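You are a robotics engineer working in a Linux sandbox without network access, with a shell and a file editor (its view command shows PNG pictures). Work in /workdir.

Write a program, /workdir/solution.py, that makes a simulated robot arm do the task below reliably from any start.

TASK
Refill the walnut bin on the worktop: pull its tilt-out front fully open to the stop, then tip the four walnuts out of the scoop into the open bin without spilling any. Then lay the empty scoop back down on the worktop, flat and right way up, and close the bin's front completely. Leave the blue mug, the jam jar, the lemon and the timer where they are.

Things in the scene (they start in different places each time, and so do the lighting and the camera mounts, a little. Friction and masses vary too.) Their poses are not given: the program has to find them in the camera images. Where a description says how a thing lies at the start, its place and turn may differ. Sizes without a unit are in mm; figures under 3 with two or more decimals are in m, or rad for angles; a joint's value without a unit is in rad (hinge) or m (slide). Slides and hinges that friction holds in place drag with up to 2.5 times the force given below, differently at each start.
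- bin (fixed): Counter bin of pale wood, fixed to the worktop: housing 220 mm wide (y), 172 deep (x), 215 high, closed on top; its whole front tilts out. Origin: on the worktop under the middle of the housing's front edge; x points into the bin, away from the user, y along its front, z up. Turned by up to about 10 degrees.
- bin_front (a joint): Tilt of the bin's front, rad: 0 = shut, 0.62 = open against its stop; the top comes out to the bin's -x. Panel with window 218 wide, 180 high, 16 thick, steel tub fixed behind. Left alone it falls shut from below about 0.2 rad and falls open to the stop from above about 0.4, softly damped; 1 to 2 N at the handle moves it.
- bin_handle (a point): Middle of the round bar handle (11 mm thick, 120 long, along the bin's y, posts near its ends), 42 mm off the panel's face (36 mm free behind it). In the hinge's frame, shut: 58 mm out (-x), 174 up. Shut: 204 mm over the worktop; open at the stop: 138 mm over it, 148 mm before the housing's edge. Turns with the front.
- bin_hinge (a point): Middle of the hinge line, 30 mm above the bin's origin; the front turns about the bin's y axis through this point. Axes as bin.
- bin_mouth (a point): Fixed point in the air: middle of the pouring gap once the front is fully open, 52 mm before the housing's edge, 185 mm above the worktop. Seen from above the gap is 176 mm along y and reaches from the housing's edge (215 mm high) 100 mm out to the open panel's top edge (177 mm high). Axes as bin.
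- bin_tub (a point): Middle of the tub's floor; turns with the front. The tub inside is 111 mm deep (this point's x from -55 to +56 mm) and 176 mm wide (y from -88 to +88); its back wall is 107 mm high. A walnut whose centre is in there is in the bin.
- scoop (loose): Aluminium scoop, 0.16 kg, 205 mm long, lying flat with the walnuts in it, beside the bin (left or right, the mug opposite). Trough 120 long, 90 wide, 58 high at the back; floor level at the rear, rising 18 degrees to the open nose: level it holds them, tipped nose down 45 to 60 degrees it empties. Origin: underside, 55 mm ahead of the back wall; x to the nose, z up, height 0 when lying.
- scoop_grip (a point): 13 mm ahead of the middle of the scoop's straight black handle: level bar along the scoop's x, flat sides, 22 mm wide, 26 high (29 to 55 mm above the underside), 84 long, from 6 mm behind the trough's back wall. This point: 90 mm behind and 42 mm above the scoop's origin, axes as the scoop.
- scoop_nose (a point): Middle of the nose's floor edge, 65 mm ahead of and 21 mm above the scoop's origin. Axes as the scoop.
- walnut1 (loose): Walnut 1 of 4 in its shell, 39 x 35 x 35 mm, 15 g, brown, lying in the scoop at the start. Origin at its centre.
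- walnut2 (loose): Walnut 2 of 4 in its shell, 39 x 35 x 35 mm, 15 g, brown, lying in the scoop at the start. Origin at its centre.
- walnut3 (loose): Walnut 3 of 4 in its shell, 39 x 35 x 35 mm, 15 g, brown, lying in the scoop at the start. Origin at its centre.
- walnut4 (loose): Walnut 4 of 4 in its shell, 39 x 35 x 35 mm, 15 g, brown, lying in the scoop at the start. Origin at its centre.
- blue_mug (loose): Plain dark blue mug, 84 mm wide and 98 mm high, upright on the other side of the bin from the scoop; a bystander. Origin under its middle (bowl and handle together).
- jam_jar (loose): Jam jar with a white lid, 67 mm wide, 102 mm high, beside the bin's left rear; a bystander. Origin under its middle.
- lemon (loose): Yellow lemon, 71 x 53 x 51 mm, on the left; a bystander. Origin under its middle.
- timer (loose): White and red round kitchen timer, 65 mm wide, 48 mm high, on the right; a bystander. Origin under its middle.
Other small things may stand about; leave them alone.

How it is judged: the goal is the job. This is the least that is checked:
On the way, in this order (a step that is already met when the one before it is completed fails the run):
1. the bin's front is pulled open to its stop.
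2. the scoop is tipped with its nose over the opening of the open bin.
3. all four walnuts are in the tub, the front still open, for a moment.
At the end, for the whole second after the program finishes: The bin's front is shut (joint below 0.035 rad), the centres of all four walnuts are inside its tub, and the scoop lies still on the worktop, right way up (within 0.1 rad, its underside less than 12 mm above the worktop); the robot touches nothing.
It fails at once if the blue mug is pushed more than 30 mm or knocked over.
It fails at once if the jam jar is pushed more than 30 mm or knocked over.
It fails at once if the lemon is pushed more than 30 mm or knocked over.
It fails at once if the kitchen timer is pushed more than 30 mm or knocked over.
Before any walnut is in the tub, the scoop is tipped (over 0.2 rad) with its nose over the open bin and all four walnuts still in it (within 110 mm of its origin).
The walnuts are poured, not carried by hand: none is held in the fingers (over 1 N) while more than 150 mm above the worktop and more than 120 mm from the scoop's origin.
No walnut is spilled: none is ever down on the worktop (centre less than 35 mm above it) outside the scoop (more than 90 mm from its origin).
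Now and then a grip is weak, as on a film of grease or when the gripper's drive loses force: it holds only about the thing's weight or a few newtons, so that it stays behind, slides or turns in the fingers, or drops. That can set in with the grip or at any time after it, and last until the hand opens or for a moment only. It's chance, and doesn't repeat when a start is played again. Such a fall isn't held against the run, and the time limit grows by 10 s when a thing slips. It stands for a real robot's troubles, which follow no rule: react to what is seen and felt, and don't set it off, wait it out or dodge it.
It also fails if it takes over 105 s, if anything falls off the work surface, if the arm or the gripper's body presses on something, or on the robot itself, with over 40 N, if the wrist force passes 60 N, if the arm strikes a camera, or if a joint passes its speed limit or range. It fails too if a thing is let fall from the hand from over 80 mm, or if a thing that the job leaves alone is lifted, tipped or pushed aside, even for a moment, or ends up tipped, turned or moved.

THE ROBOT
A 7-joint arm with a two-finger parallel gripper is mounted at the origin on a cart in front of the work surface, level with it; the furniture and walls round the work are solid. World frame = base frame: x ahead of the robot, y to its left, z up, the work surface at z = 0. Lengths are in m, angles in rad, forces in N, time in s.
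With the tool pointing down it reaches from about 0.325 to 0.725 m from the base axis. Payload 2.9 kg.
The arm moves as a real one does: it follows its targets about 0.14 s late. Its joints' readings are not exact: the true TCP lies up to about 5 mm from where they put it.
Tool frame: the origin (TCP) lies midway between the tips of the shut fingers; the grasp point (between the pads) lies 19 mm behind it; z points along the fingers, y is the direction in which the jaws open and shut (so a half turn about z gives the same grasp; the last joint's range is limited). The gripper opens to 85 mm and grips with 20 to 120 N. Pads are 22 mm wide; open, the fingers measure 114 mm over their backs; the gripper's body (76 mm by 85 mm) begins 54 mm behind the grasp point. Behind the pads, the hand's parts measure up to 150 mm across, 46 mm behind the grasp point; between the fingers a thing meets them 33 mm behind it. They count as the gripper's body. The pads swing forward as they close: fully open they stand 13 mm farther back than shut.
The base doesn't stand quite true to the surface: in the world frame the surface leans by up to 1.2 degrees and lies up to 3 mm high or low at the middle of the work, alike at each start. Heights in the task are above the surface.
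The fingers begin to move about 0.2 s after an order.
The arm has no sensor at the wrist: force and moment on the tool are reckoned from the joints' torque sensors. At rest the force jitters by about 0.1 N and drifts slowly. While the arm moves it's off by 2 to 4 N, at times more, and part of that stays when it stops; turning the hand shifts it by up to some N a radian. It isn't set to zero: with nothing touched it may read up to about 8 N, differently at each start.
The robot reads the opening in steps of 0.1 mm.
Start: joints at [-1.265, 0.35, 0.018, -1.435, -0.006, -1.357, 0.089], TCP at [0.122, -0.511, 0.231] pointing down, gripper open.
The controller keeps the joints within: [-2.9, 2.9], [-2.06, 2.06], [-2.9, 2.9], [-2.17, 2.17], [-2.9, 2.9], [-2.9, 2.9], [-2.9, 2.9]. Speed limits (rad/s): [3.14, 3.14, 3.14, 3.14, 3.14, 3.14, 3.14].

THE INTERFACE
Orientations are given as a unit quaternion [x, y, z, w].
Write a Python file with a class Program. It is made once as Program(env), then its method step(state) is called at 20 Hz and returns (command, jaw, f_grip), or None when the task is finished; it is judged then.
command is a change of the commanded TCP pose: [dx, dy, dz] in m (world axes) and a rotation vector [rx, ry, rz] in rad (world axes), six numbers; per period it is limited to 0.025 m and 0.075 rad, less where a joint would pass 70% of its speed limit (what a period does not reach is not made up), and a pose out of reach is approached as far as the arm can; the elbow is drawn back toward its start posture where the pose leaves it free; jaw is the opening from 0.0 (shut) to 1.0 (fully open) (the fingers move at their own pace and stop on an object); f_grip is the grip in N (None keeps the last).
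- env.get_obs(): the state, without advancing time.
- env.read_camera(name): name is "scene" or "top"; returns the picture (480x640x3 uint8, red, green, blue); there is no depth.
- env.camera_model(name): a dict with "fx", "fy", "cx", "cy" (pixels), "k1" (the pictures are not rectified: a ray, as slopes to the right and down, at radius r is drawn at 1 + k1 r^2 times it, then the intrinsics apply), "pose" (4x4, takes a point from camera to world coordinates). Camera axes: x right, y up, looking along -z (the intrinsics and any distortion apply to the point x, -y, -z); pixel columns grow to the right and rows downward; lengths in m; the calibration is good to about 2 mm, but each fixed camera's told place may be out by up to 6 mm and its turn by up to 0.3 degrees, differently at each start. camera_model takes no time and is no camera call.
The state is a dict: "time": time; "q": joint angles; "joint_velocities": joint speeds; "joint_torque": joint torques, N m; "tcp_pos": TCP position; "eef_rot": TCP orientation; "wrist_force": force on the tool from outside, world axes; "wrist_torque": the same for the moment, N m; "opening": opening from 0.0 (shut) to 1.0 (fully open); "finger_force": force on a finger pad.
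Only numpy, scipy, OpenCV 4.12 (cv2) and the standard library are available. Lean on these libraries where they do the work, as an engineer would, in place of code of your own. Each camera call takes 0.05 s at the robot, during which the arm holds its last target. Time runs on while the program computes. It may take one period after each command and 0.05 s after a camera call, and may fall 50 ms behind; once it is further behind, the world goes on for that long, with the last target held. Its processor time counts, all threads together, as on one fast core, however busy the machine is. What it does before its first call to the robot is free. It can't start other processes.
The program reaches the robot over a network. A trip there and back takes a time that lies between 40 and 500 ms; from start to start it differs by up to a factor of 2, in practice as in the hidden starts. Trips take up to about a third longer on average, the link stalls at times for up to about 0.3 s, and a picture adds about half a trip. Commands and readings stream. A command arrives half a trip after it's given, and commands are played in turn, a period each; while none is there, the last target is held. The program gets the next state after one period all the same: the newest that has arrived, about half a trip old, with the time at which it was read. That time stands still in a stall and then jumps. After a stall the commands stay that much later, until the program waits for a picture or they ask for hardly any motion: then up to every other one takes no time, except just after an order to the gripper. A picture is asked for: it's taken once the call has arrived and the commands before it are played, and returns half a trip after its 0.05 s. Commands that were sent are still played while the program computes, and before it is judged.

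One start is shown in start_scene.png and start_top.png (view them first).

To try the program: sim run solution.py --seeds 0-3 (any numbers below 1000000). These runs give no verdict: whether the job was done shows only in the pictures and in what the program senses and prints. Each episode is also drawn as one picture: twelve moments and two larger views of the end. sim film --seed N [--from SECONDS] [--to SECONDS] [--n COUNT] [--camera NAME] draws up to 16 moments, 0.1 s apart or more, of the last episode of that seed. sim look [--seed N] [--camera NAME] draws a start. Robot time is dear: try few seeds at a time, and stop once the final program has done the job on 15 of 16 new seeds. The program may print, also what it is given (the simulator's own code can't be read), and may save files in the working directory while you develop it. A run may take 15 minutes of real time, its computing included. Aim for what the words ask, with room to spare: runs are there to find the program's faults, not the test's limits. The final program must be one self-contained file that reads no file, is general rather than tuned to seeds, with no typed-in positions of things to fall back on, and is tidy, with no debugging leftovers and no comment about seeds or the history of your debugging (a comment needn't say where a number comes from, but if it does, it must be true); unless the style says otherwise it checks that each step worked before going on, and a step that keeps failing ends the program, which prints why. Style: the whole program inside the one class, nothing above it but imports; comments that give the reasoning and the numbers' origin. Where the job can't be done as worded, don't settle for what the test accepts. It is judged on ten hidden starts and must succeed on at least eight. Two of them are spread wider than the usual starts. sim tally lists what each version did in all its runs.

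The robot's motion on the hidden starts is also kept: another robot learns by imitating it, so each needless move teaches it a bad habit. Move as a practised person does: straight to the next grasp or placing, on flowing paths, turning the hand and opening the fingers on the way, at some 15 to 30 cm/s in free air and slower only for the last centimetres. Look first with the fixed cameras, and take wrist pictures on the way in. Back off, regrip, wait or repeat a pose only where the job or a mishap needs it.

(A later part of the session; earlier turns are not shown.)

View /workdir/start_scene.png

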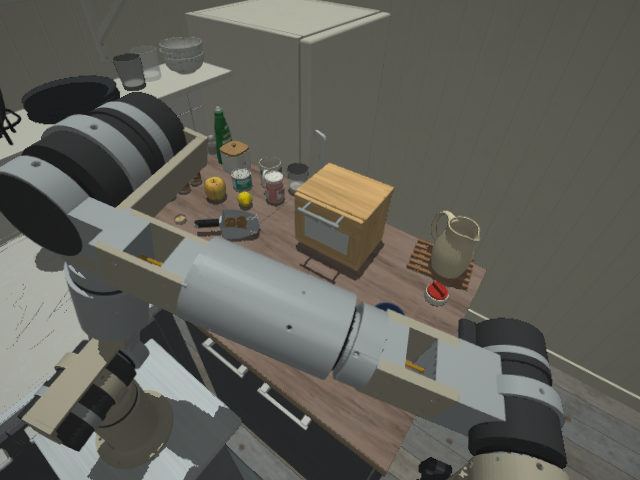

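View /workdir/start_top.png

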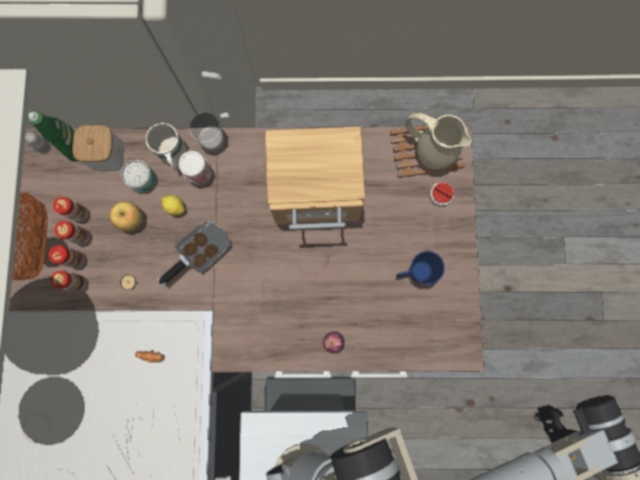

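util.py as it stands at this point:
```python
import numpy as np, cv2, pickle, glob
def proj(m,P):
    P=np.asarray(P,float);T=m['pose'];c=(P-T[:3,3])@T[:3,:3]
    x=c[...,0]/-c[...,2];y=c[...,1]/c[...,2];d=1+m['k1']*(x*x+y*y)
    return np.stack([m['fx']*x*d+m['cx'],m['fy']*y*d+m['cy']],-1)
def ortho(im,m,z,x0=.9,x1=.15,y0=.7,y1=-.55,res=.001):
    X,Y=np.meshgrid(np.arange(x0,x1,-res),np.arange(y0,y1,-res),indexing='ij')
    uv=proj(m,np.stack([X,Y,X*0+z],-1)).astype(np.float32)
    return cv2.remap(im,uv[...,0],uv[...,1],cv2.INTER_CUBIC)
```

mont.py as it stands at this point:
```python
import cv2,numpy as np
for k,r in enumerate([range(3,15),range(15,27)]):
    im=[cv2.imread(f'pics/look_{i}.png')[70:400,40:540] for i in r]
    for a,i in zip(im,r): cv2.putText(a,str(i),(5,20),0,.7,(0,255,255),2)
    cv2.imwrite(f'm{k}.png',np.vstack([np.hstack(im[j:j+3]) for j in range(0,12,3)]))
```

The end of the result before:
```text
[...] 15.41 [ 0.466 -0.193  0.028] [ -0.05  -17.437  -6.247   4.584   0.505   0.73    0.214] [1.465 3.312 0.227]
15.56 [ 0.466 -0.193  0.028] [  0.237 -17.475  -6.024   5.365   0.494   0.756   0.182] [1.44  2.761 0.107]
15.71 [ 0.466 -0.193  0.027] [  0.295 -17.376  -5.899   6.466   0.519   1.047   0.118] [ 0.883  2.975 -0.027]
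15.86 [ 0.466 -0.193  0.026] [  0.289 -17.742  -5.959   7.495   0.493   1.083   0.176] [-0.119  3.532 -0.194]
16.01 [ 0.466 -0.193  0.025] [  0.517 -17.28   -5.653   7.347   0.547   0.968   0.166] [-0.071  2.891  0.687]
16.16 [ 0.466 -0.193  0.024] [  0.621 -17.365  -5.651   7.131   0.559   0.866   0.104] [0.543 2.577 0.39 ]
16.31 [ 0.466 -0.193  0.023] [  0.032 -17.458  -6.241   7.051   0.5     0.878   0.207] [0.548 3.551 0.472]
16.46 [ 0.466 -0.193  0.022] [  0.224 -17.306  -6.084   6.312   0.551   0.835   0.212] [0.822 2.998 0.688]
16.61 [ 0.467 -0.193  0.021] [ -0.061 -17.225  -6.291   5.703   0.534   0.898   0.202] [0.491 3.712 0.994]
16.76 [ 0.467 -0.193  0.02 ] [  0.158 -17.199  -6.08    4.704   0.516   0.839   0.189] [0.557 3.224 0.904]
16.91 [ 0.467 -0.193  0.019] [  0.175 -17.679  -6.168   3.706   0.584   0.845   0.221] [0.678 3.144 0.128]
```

```bash
cd /workdir; cat > part_head.py <<'E'
from types import SimpleNamespace

import cv2
import numpy as np
from scipy.ndimage import map_coordinates
from scipy.optimize import minimize
from scipy.spatial.transform import Rotation


class Program:
    """Opens the bin, pours the walnuts in, lays the scoop back and shuts the bin.

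    All geometry is in the worktop frame: the base frame with the worktop's lean taken
    out, so that z is the height over the worktop. A pose is six numbers,
    [x, y, z, yaw, pitch, roll]. For the hand it is that of the grasp point, and with all
    angles zero the fingers point down and the jaws open along y. Yaw is never wrapped,
    so a pose also says which way round the wrist turns to get there.
    """

    PERIOD = 0.05

    # The worktop in the base frame, from touching it with the fingertips at four places:
    # z = -0.0075 + 0.019 x - 0.0045 y. The base stands the same way at each start.
    LEAN = Rotation.from_rotvec([-0.0045, -0.019, 0.0]).as_matrix()
    LEVEL = np.array([0.0, 0.0, -0.0075])

    # The arm, fitted to logged joint readings and TCP poses: each joint's axis (index and
    # sign) and the link that follows it. The last link ends at the grasp point.
    SHOULDER = np.array([0.0, 0.0, 0.2278])
    AXES = ((2, 1), (1, 1), (2, 1), (1, -1), (2, 1), (1, -1), (2, 1))
    LINKS = np.array([[0, 0.0656, 0], [0, 0, 0.4238], [0, -0.0570, 0], [0, 0, 0.3854],
                      [0, -0.0526, 0], [0, 0, 0], [0, 0, 0.2938]])
    START_JOINTS = np.array([-1.265, 0.35, 0.018, -1.435, -0.006, -1.357, 0.089])
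    # The controller's ranges less 0.1 rad. Elbow and wrist also stay bent, away from
    # the stretched postures in which the joints would have to race.
    JOINT_LOW = np.array([-2.8, -1.96, -2.8, -2.07, -2.8, -2.3, -2.8])
    JOINT_HIGH = np.array([2.8, 1.96, 2.8, -0.5, 2.8, -0.3, 2.8])

    # Sizes from the task's description.
    TIP = 0.019                                      # fingertips beyond the grasp point
    STROKE = 0.085
    STOP = 0.62                                      # the front's angle when fully open
    HINGE = np.array([0.0, 0.0, 0.030])              # in the bin's frame
    BAR = np.array([-0.058, 0.0, 0.174])             # handle, in the hinge's frame
    GRIP = np.array([-0.090, 0.0, 0.042])            # in the scoop's frame
    NOSE = np.array([0.065, 0.0, 0.021])

E
cat > part_geo.py <<'E'
    # ------------------------------------------------------------------ geometry

    @staticmethod
    def rotation(pose):
        angles = np.asarray(pose, float)[..., 3:]
        flat = Rotation.from_euler("ZYX", angles.reshape(-1, 3)).as_matrix()
        return flat.reshape(angles.shape[:-1] + (3, 3))

    def placed(self, pose, points):
        """Points of a body (n x 3) in the worktop frame, for one pose or for many."""
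        pose = np.asarray(pose, float)
        return np.asarray(points) @ self.rotation(pose).swapaxes(-1, -2) + pose[..., None, :3]

    @staticmethod
    def lying(place):
        """The pose of a thing standing on the worktop at (x, y, yaw)."""
        return np.array([place[0], place[1], 0.0, place[2], 0.0, 0.0])

    @staticmethod
    def grid(xs, ys, zs):
        return np.stack(np.meshgrid(xs, ys, zs, indexing="ij"), -1).reshape(-1, 3).astype(float)

    def front_pose(self, bin_pose, angle):
        """The pose of the hinge's frame with the front tilted out by the angle(s)."""
        return bin_pose + np.r_[self.HINGE, 0, 0, 0] - np.multiply.outer(angle, np.eye(6)[4])

E
cat > part_see.py <<'E'
    # ------------------------------------------------------------------ seeing

    def look(self, name):
        """Takes a picture and turns it into maps that say how well each pixel fits a material.

        Colour ratios taken against the worktop's own don't change with the light's tint
        or with shadows. Measured that way (log R/G, log G/B), bare metal is about
        (-0.15, -0.09), the bin's wood (0, 0.22), and a walnut (0.09, 0.22) and dark.
        """
        picture = self.env.read_camera(name).astype(np.float32)
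        view = SimpleNamespace(model=self.env.camera_model(name))
        r, g, b = cv2.split(cv2.log(picture + 6))
        view.red, view.yellow, view.light = r - g, g - b, (r + g + b) / 3
        if self.worktop_colour is None:
            # The first picture is from above, and most of the space before the robot is bare.
            spots = self.grid(np.linspace(0.3, 0.8, 25), np.linspace(-0.4, 0.25, 30), [0])
            self.worktop_colour = [float(np.median(self.sample(view, m, spots)))
                                   for m in ("red", "yellow", "light")]
        red, yellow, light = (m - c for m, c in
                              zip((view.red, view.yellow, view.light), self.worktop_colour))
        view.metal = np.clip(-red / 0.14, 0, 1) * np.clip((red + 0.36) / 0.1, 0, 1) * (yellow < 0.05)
        view.wood = np.clip(yellow / 0.2, 0, 1) * (yellow < 0.36)
        view.walnut = view.wood * np.clip(red / 0.04, 0, 1) * np.clip(-light / 0.2, 0, 1)
        view.scoop = np.maximum(view.metal, view.walnut)
        view.dark = np.clip(-light / 0.8, 0, 1)
        # Weighted with brightness, a blurred edge of the wood lies where the true one does.
        view.wood_edge = view.wood * np.exp(light)
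        return view

    def sample(self, view, material, points):
        """The values of one of a picture's maps where it shows the points."""
        model = view.model
        local = (points @ self.LEAN.T + self.LEVEL - model["pose"][:3, 3]) @ model["pose"][:3, :3]
        right, down = -local[..., 0] / local[..., 2], local[..., 1] / local[..., 2]
        stretch = 1 + model["k1"] * (right ** 2 + down ** 2)
        pixels = [model["fy"] * down * stretch + model["cy"], model["fx"] * right * stretch + model["cx"]]
        return map_coordinates(getattr(view, material), pixels, order=1, mode="nearest")

    def plan_view(self, view, material, height):
        """A map of the work area seen straight down at a height, in 5 mm cells, and their places."""
        xs, ys = np.arange(0.2, 0.98, 0.005), np.arange(-0.62, 0.66, 0.005)
        cells = self.grid(xs, ys, [height]).reshape(len(xs), len(ys), 3)
        return self.sample(view, material, cells).astype(np.float32), cells

    def match(self, view, pattern, pose):
        """How well a pattern, a list of (material, weight, points), fits the picture at a pose."""
        return sum(weight * self.sample(view, material, self.placed(pose, points)).mean(-1)
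                   for material, weight, points in pattern)

    def refine(self, view, pattern, place):
        """The (x, y, yaw) near a first guess at which a pattern fits best, and its score."""
        simplex = place + np.vstack([np.zeros(3), np.diag([0.005, 0.005, 0.05])])
        best = minimize(lambda p: -self.match(view, pattern, self.lying(p)), place, method="Nelder-Mead",
                        options=dict(initial_simplex=simplex, xatol=4e-4, fatol=1e-3, maxfev=90))
        return best.x, -best.fun

    def bar_pattern(self):
        """The bin's handle in the hinge's frame: a metal line with no metal beside it."""
        along = np.linspace(-0.055, 0.055, 20)
        ends = self.grid([0], [-0.056, 0.056], [0])
        beside = np.vstack([self.grid([-0.010], along, [-0.003]), self.grid([0.010], along, [0.003])])
        return [("metal", 1, self.BAR + self.grid([-0.002, 0.002], along, [0])),
                ("metal", -1, self.BAR + beside)]

    def bin_pattern(self):
        """The shut bin: wood just inside its top's outline and none just outside, and the handle."""
        def outline(out):
            across, deep = np.linspace(-0.1, 0.1, 20), np.linspace(0.005, 0.165, 16)
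            return np.vstack([self.grid([0.172 + out], across, [0.215]),
                              self.grid([-0.016 - out], across, [0.210]),
                              self.grid(deep, [-0.11 - out, 0.11 + out], [0.215])])
        return [("wood_edge", 1, outline(-0.002)), ("wood_edge", -1, outline(0.002))] + [
            (material, 0.3 * weight, points + self.HINGE) for material, weight, points in self.bar_pattern()]

    def scoop_pattern(self):
        """The scoop: its trough's outline at half height, and the dark handle."""
        def outline(out):
            return np.vstack([self.grid(np.linspace(-0.05, 0.05, 12), [-0.045 - out, 0.045 + out], [0.028]),
                              self.grid([0.065 + out], np.linspace(-0.03, 0.03, 8), [0.021]),
                              self.grid([-0.055 - out], [-0.04, -0.033, -0.026, 0.026, 0.033, 0.04], [0.035])])
        along = np.linspace(-0.138, -0.070, 10)
        handle = self.grid(along, [-0.007, 0, 0.007], [0.045])
        beside = self.grid(along, [-0.017, 0.017], [0.045])
        return [("scoop", 0.5, outline(-0.004)), ("scoop", -0.5, outline(0.004)),
                ("scoop", 0.5, outline(-0.010)), ("scoop", -0.5, outline(0.012)),
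                ("dark", 0.4, handle), ("dark", -0.4, beside),
                ("metal", 0.2, handle), ("metal", -0.2, beside)]

    def find_bin(self, top, scene):
        """The shut bin's pose, or None. Its top is the largest patch of pale wood."""
        wood, cells = self.plan_view(top, "wood", 0.215)
        mask = cv2.morphologyEx((wood > 0.7).astype(np.uint8), cv2.MORPH_OPEN, np.ones((15, 15)))
        count, labels, stats, _ = cv2.connectedComponentsWithStats(mask)
        if count < 2:
            return None
        middle = cells[labels == 1 + np.argmax(stats[1:, cv2.CC_STAT_AREA])].mean(0)
        pattern = self.bin_pattern()
        shifts = self.grid(np.arange(-0.095, -0.05, 0.004), np.arange(-0.012, 0.013, 0.004),
                           np.arange(-0.33, 0.34, 0.03))
        guesses = np.array([self.lying([middle[0] + dx * np.cos(yaw), middle[1] + dx * np.sin(yaw) + dy, yaw])
                            for dx, dy, yaw in shifts])
        place, score = self.refine(top, pattern, guesses[np.argmax(self.match(top, pattern, guesses))][[0, 1, 3]])
        if score < 0.4:
            return None
        # The two cameras' mounting errors are independent, so their mean is the better guess.
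        other, other_score = place, 0
        if scene is not None:
            near = self.grid(np.arange(-0.018, 0.019, 0.003), np.arange(-0.018, 0.019, 0.003), [0]) + place
            guesses = np.array([self.lying(p) for p in near])
            other, other_score = self.refine(scene, pattern, near[np.argmax(self.match(scene, pattern, guesses))])
        self.dbg = (place, score, other, other_score)
        return self.lying(place)

    def find_scoop(self, top):
        """The pose of the scoop lying on the worktop and the score of the fit."""
        # The trough is a patch of metal and walnut some 10 cm across with bare worktop round it.
        patch, cells = self.plan_view(top, "scoop", 0.03)
        response = cv2.blur(patch, (17, 17)) - cv2.blur(patch, (37, 37))
        peaks = np.argwhere((response == cv2.dilate(response, np.ones((15, 15)))) & (response > 0.15))
        peaks = sorted(peaks, key=lambda p: -response[tuple(p)])[:12]
        pattern = self.scoop_pattern()
        shifts = self.grid([-0.012, 0, 0.012], [-0.012, 0, 0.012], np.arange(-np.pi, np.pi, 0.13))
        found = []
        for peak in peaks:
            places = shifts + cells[tuple(peak)] * [1, 1, 0]
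            scores = self.match(top, pattern, np.insert(places, [2, 3, 3], 0, axis=1))
            found.append((scores.max(), places[scores.argmax()]))
        found = [self.refine(top, pattern, place) for _, place in sorted(found, key=lambda f: -f[0])[:2]]
        place, score = max(found, key=lambda f: f[1], default=(np.zeros(3), 0))
        return self.lying(place), score

E
cat > tsee.py <<'E'
import time,sys
from util import *
exec(open('part_head.py').read()+open('part_geo.py').read()+open('part_see.py').read())
np.set_printoptions(precision=3,suppress=True,linewidth=170)
D=[pickle.load(open(f,'rb')) for f in sorted(glob.glob('data/p*.pkl'))]
class Env:
    def __init__(s,d): s.d=d
    def read_camera(s,n): return s.d[n]
    def camera_model(s,n): return s.d[n+'_m']
m=dict(D[0]['top_m']); T=np.eye(4);T[:3,3]=np.mean([d['top_m']['pose'][:3,3] for d in D],0);T[:3,:3]=Rotation.from_matrix([d['top_m']['pose'][:3,:3] for d in D]).mean().as_matrix();m['pose']=T
D+=[dict(top=cv2.imread(f'pics/look_{i}.png')[...,::-1],top_m=m) for i in range(15,111)]
tiles=[];res=[]
for k,d in enumerate(D):
    p=Program();p.env=Env(d);p.worktop_colour=None
    t=time.time();top=p.look('top');sc=p.look('scene') if 'scene' in d else None
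    b=p.find_bin(top,sc);t1=time.time();s,ss=p.find_scoop(top)
    print(k,p.dbg[0],'%.2f'%p.dbg[1],(p.dbg[2]-p.dbg[0])*1e3 if sc else '','%.2f'%p.dbg[3],s[[0,1,3]],'%.2f'%ss,'%.2f %.2f'%(t1-t,time.time()-t1))
    res.append((b,s))
    pr=lambda P:proj(d['top_m'],P@p.LEAN.T+p.LEVEL)
    c=pr(p.placed(s,[[-.04,0,.03]]))[0].astype(int)
    im=cv2.resize(d['top'][c[1]-50:c[1]+50,c[0]-50:c[0]+50,::-1],None,fx=2,fy=2,interpolation=cv2.INTER_CUBIC)
    for u in pr(p.placed(s,[[-.145,0,.05],[-.09,0,.05],[-.055,.045,.058],[-.055,-.045,.058],[.065,0,.021],[.05,.045,.03],[.05,-.045,.03]])): cv2.circle(im,tuple(((u-c+50.5)*2).astype(int)),1,(0,255,0),-1)
    cv2.putText(im,'%d %.2f'%(k,ss),(2,12),0,.45,(0,255,255));tiles.append(im)
pickle.dump(res,open('data/layouts.pk','wb'))
for j in (0,1): cv2.imwrite(f'm{j}.png',np.vstack([np.hstack(tiles[i:i+9]) for i in range(54*j,54*j+54,9)]))
E
OMP_NUM_THREADS=1 python3 tsee.py
```

View /workdir/m0.png

View /workdir/m1.png

```text
0 [ 0.571 -0.024  0.142] 0.88 [ 0.981 -6.678 -2.573] 0.56 [0.517 0.299 0.155] 1.20 0.20 0.33
1 [ 0.632 -0.01  -0.16 ] 0.83 [-7.769 -3.016 -5.419] 0.60 [ 0.535  0.274 -0.282] 0.97 0.17 0.28
2 [0.577 0.059 0.025] 0.82 [-5.963  0.836 -2.286] 0.58 [0.51  0.238 1.078] 1.33 0.14 0.29
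3 [ 0.658 -0.038 -0.071] 0.96 [-1.335 -0.025  1.061] 0.62 [ 0.41  -0.386  3.024] 1.12 0.14 0.27
4 [ 0.536  0.029 -0.042] 0.77 [1.199 5.69  2.066] 0.60 [ 0.494 -0.261 -0.279] 1.13 0.14 0.28
5 [ 0.606  0.1   -0.141] 0.90 [-1.588 -1.218  0.987] 0.57 [ 0.544  0.323 -0.01 ] 1.03 0.14 0.28
6 [ 0.586  0.06  -0.085] 0.84 [-10.059  -7.234  -7.307] 0.65 [0.543 0.318 0.452] 1.24 0.14 0.29
7 [0.578 0.08  0.09 ] 0.84 [ 2.505 -1.767 -1.142] 0.57 [ 0.523 -0.28   1.4  ] 1.37 0.14 0.29
8 [ 0.586 -0.089 -0.114] 0.84 [ 2.085  0.855 -6.503] 0.50 [0.521 0.334 1.214] 1.17 0.13 0.28
9 [0.613 0.033 0.086] 0.86 [-10.662   2.826   0.175] 0.63 [ 0.528 -0.374 -1.637] 1.06 0.14 0.28
10 [ 0.595 -0.025 -0.106] 0.89 [-4.483 -6.591 -5.29 ] 0.59 [ 0.552  0.343 -0.067] 1.18 0.13 0.28
11 [ 0.51   0.084 -0.151] 0.87 [-3.779 -5.329 -6.632] 0.63 [ 0.401 -0.265 -2.786] 1.28 0.14 0.28
12 [ 0.627 -0.018  0.12 ] 0.82 [ -2.313   1.363 -18.62 ] 0.48 [ 0.512 -0.264 -2.705] 1.12 0.14 0.28
13 [ 0.631 -0.071 -0.08 ] 0.79 [-8.614 -5.453  6.019] 0.56 [ 0.6    0.237 -1.434] 1.08 0.14 0.29
14 [ 0.645  0.116 -0.148] 0.77  0.00 [ 0.574 -0.265  2.594] 1.00 0.11 0.29
15 [ 0.618  0.024 -0.054] 0.94  0.00 [ 0.554  0.338 -0.5  ] 1.06 0.10 0.27
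16 [ 0.585 -0.096 -0.035] 0.61  0.00 [ 0.425 -0.358  0.873] 1.01 0.13 0.34
17 [ 0.563 -0.048 -0.135] 0.97  0.00 [ 0.46  -0.373  2.941] 1.22 0.13 0.35
18 [ 0.537  0.077 -0.129] 0.95  0.00 [ 0.455 -0.328 -1.833] 1.30 0.13 0.34
19 [ 0.604 -0.028  0.012] 0.78  0.00 [ 0.434 -0.334 -2.165] 0.81 0.12 0.29
20 [ 0.536  0.055 -0.166] 0.91  0.00 [ 0.566 -0.305  0.707] 1.08 0.11 0.29
21 [0.622 0.046 0.024] 0.99  0.00 [ 0.475 -0.335  1.474] 1.31 0.13 0.33
22 [ 0.658 -0.014 -0.162] 1.00  0.00 [ 0.555  0.287 -2.577] 1.18 0.12 0.30
23 [ 0.583 -0.027 -0.003] 0.68  0.00 [ 0.537  0.329 -3.049] 1.09 0.11 0.34
24 [ 0.544 -0.139 -0.071] 0.96  0.00 [0.504 0.316 0.386] 0.89 0.12 0.37
25 [ 0.586 -0.018  0.061] 0.92  0.00 [ 0.566 -0.301 -1.578] 1.20 0.12 0.33
26 [ 0.612  0.066 -0.088] 0.92  0.00 [0.546 0.367 0.618] 1.24 0.11 0.33
27 [ 0.583 -0.056 -0.14 ] 0.79  0.00 [ 0.557  0.286 -0.54 ] 1.07 0.14 0.30
28 [ 0.603 -0.096 -0.082] 0.93  0.00 [ 0.526  0.252 -1.214] 1.27 0.14 0.34
29 [ 0.635 -0.005  0.005] 0.89  0.00 [ 0.414 -0.301 -1.759] 1.16 0.13 0.34
30 [ 0.66   0.021 -0.026] 0.95  0.00 [ 0.43   0.335 -2.909] 0.84 0.13 0.34
31 [ 0.624 -0.013 -0.064] 0.89  0.00 [ 0.522 -0.197 -0.533] 1.17 0.13 0.35
32 [ 0.6   -0.079 -0.074] 0.91  0.00 [ 0.481  0.268 -1.817] 1.24 0.14 0.38
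33 [ 0.672 -0.042  0.069] 0.79  0.00 [ 0.536 -0.223 -0.355] 1.03 0.12 0.36
34 [0.637 0.084 0.124] 0.79  0.00 [ 0.356 -0.361 -1.829] 1.17 0.12 0.36
35 [ 0.595 -0.026 -0.029] 0.91  0.00 [ 0.458  0.307 -0.571] 0.93 0.13 0.38
36 [ 0.617 -0.062  0.037] 0.93  0.00 [0.561 0.333 1.584] 1.20 0.14 0.37
37 [0.526 0.048 0.03 ] 0.79  0.00 [ 0.458 -0.27   0.88 ] 1.22 0.12 0.31
38 [ 0.597  0.048 -0.055] 0.90  0.00 [ 0.372 -0.39   2.8  ] 1.17 0.13 0.30
39 [ 0.656 -0.025 -0.171] 0.89  0.00 [ 0.467 -0.404 -2.828] 1.01 0.12 0.31
40 [0.608 0.    0.09 ] 0.88  0.00 [ 0.442 -0.32   2.304] 1.07 0.11 0.25
41 [ 0.541 -0.017  0.029] 0.86  0.00 [ 0.759  0.455 -1.877] 0.54 0.10 0.26
42 [0.665 0.05  0.123] 0.91  0.00 [ 0.559  0.367 -1.   ] 1.20 0.12 0.32
43 [ 0.651 -0.123  0.151] 0.86  0.00 [ 0.587  0.284 -0.493] 1.07 0.13 0.33
44 [0.61  0.098 0.104] 0.89  0.00 [ 0.59  -0.215  1.726] 1.25 0.13 0.33
45 [ 0.673 -0.039  0.049] 0.91  0.00 [ 0.597  0.27  -0.864] 1.17 0.14 0.33
46 [ 0.57  -0.094 -0.114] 0.66  0.00 [ 0.576  0.26  -2.373] 1.20 0.10 0.27
47 [ 0.553 -0.026  0.075] 0.95  0.00 [ 0.403 -0.314  0.707] 1.15 0.12 0.34
48 [ 0.574 -0.057 -0.   ] 0.92  0.00 [ 0.59   0.234 -1.801] 1.09 0.14 0.34
49 [0.588 0.006 0.126] 0.92  0.00 [0.528 0.306 2.664] 0.98 0.12 0.32
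50 [ 0.687 -0.022 -0.124] 0.88  0.00 [ 0.585 -0.284 -1.798] 1.27 0.11 0.35
51 [ 0.572  0.1   -0.16 ] 1.00  0.00 [ 0.528  0.36  -2.993] 1.05 0.12 0.34
52 [0.663 0.027 0.118] 0.90  0.00 [ 0.453 -0.227  2.211] 1.38 0.11 0.29
53 [0.543 0.091 0.01 ] 0.91  0.00 [ 0.418 -0.345  2.004] 1.18 0.11 0.30
54 [ 0.623 -0.026 -0.08 ] 0.82  0.00 [ 0.402 -0.363  1.306] 1.05 0.12 0.30
55 [ 0.586 -0.012  0.089] 0.99  0.00 [ 0.538  0.336 -0.055] 1.17 0.11 0.36
56 [ 0.588 -0.092 -0.059] 0.91  0.00 [ 0.434 -0.306  1.03 ] 1.32 0.12 0.33
57 [ 0.547  0.061 -0.11 ] 0.84  0.00 [ 0.516 -0.346 -0.389] 1.04 0.13 0.35
58 [ 0.544  0.003 -0.033] 0.93  0.00 [ 0.534 -0.267  0.255] 1.31 0.12 0.32
59 [ 0.612 -0.032  0.143] 0.71  0.00 [0.426 0.285 0.809] 0.71 0.11 0.39
60 [0.559 0.084 0.078] 0.76  0.00 [ 0.534 -0.226  1.553] 1.33 0.17 0.34
61 [ 0.554  0.071 -0.076] 0.86  0.00 [ 0.554 -0.289  0.518] 1.31 0.12 0.31
62 [ 0.533  0.056 -0.009] 0.99  0.00 [0.496 0.272 2.706] 0.96 0.11 0.32
63 [ 0.605  0.076 -0.072] 0.92  0.00 [ 0.435 -0.313  1.913] 1.41 0.12 0.33
64 [ 0.54  -0.064 -0.086] 0.88  0.00 [ 0.438 -0.258  1.042] 1.17 0.13 0.34
65 [ 0.656 -0.013  0.039] 1.02  0.00 [ 0.382 -0.35   1.578] 1.18 0.14 0.33
66 [ 0.52  -0.151 -0.084] 1.01  0.00 [0.49  0.315 2.91 ] 1.03 0.12 0.31
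67 [0.618 0.034 0.005] 0.84  0.00 [0.538 0.228 1.215] 1.04 0.14 0.34
68 [0.556 0.033 0.074] 0.96  0.00 [ 0.456  0.216 -2.364] 1.07 0.13 0.35
69 [ 0.597 -0.063  0.115] 0.85  0.00 [ 0.576  0.415 -0.821] 0.93 0.13 0.30
70 [ 0.532 -0.027  0.019] 0.89  0.00 [ 0.375  0.276 -3.122] 0.54 0.13 0.32
71 [ 0.606  0.056 -0.138] 0.83  0.00 [0.582 0.278 1.345] 1.09 0.15 0.34
72 [0.639 0.089 0.134] 0.91  0.00 [ 0.346 -0.3   -1.736] 1.22 0.12 0.34
73 [ 0.646 -0.002  0.051] 0.80  0.00 [ 0.436 -0.308  0.253] 1.15 0.13 0.37
74 [ 0.567 -0.026  0.045] 0.96  0.00 [0.578 0.281 1.588] 1.00 0.12 0.26
75 [0.659 0.075 0.06 ] 0.74  0.00 [ 0.501 -0.303  0.163] 1.13 0.10 0.27
76 [ 0.604 -0.089 -0.06 ] 1.00  0.00 [0.598 0.319 1.629] 1.19 0.10 0.26
77 [0.577 0.07  0.088] 0.85  0.00 [0.419 0.349 2.46 ] 0.92 0.10 0.26
78 [ 0.625  0.048 -0.182] 0.79  0.00 [0.521 0.278 2.638] 0.96 0.10 0.27
79 [ 0.535 -0.031  0.019] 0.83  0.00 [0.485 0.254 1.505] 1.26 0.11 0.26
80 [0.599 0.072 0.044] 0.91  0.00 [0.567 0.256 0.092] 0.98 0.10 0.25
81 [0.615 0.013 0.135] 0.99  0.00 [ 0.55   0.198 -2.711] 1.34 0.10 0.26
82 [ 0.534 -0.156 -0.071] 0.67  0.00 [ 0.534  0.207 -1.503] 1.11 0.09 0.25
83 [0.638 0.036 0.092] 0.82  0.00 [ 0.438 -0.329  1.331] 1.20 0.10 0.25
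84 [ 0.608 -0.048 -0.013] 0.85  0.00 [ 0.54   0.268 -1.857] 1.11 0.10 0.26
85 [ 0.625 -0.036 -0.073] 0.74  0.00 [ 0.544  0.335 -0.248] 0.80 0.10 0.45
86 [ 0.561  0.088 -0.019] 0.92  0.00 [ 0.554 -0.287 -1.332] 1.27 0.14 0.31
87 [ 0.64  -0.066  0.03 ] 0.90  0.00 [0.45  0.268 2.722] 0.84 0.11 0.30
88 [ 0.601  0.026 -0.163] 0.90  0.00 [ 0.545  0.276 -2.322] 1.30 0.11 0.29
89 [ 0.579 -0.013 -0.063] 0.67  0.00 [ 0.513 -0.244 -1.225] 0.86 0.11 0.29
90 [ 0.543  0.092 -0.086] 0.63  0.00 [ 0.517 -0.201  2.119] 1.36 0.11 0.32
91 [ 0.641 -0.008 -0.028] 0.95  0.00 [0.542 0.295 1.7  ] 1.10 0.12 0.33
92 [ 0.644  0.037 -0.02 ] 0.92  0.00 [ 0.367 -0.345 -1.471] 1.17 0.12 0.33
93 [ 0.553 -0.068 -0.171] 0.89  0.00 [ 0.444 -0.291 -0.441] 1.20 0.13 0.37
94 [ 0.627  0.091 -0.058] 0.63  0.00 [ 0.372 -0.28  -3.104] 1.30 0.13 0.34
95 [ 0.557 -0.018 -0.036] 1.03  0.00 [ 0.476  0.321 -1.27 ] 0.84 0.12 0.33
96 [ 0.558 -0.006  0.135] 0.84  0.00 [ 0.555  0.252 -1.953] 0.85 0.14 0.34
97 [ 0.564  0.083 -0.049] 1.02  0.00 [ 0.49  -0.224 -3.07 ] 1.12 0.13 0.34
98 [ 0.545 -0.034  0.124] 1.00  0.00 [ 0.587 -0.246  1.67 ] 1.32 0.13 0.35
99 [ 0.594  0.075 -0.168] 0.84  0.00 [ 0.443 -0.169  1.123] 1.01 0.12 0.25
100 [ 0.656  0.054 -0.009] 0.90  0.00 [0.502 0.342 3.005] 1.15 0.10 0.25
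101 [ 0.543 -0.039 -0.044] 0.86  0.00 [ 0.578  0.201 -0.963] 0.99 0.09 0.26
102 [ 0.626 -0.096  0.104] 0.98  0.00 [ 0.458 -0.221 -2.56 ] 1.30 0.09 0.25
103 [ 0.633  0.066 -0.118] 0.73  0.00 [ 0.479 -0.354 -2.226] 1.03 0.10 0.26
104 [ 0.606 -0.064  0.022] 0.96  0.00 [0.548 0.203 2.453] 1.08 0.10 0.25
105 [ 0.645  0.014 -0.042] 0.88  0.00 [ 0.49  -0.318 -1.553] 1.16 0.09 0.31
106 [ 0.595 -0.079  0.089] 0.95  0.00 [0.51  0.279 1.905] 1.16 0.12 0.34
107 [ 0.641 -0.057 -0.082] 0.87  0.00 [ 0.523  0.237 -0.853] 1.08 0.14 0.33
108 [ 0.521  0.076 -0.08 ] 0.79  0.00 [ 0.527 -0.23   1.868] 1.34 0.12 0.31
109 [ 0.607  0.041 -0.036] 0.89  0.00 [ 0.499 -0.376  0.264] 1.10 0.12 0.33
```

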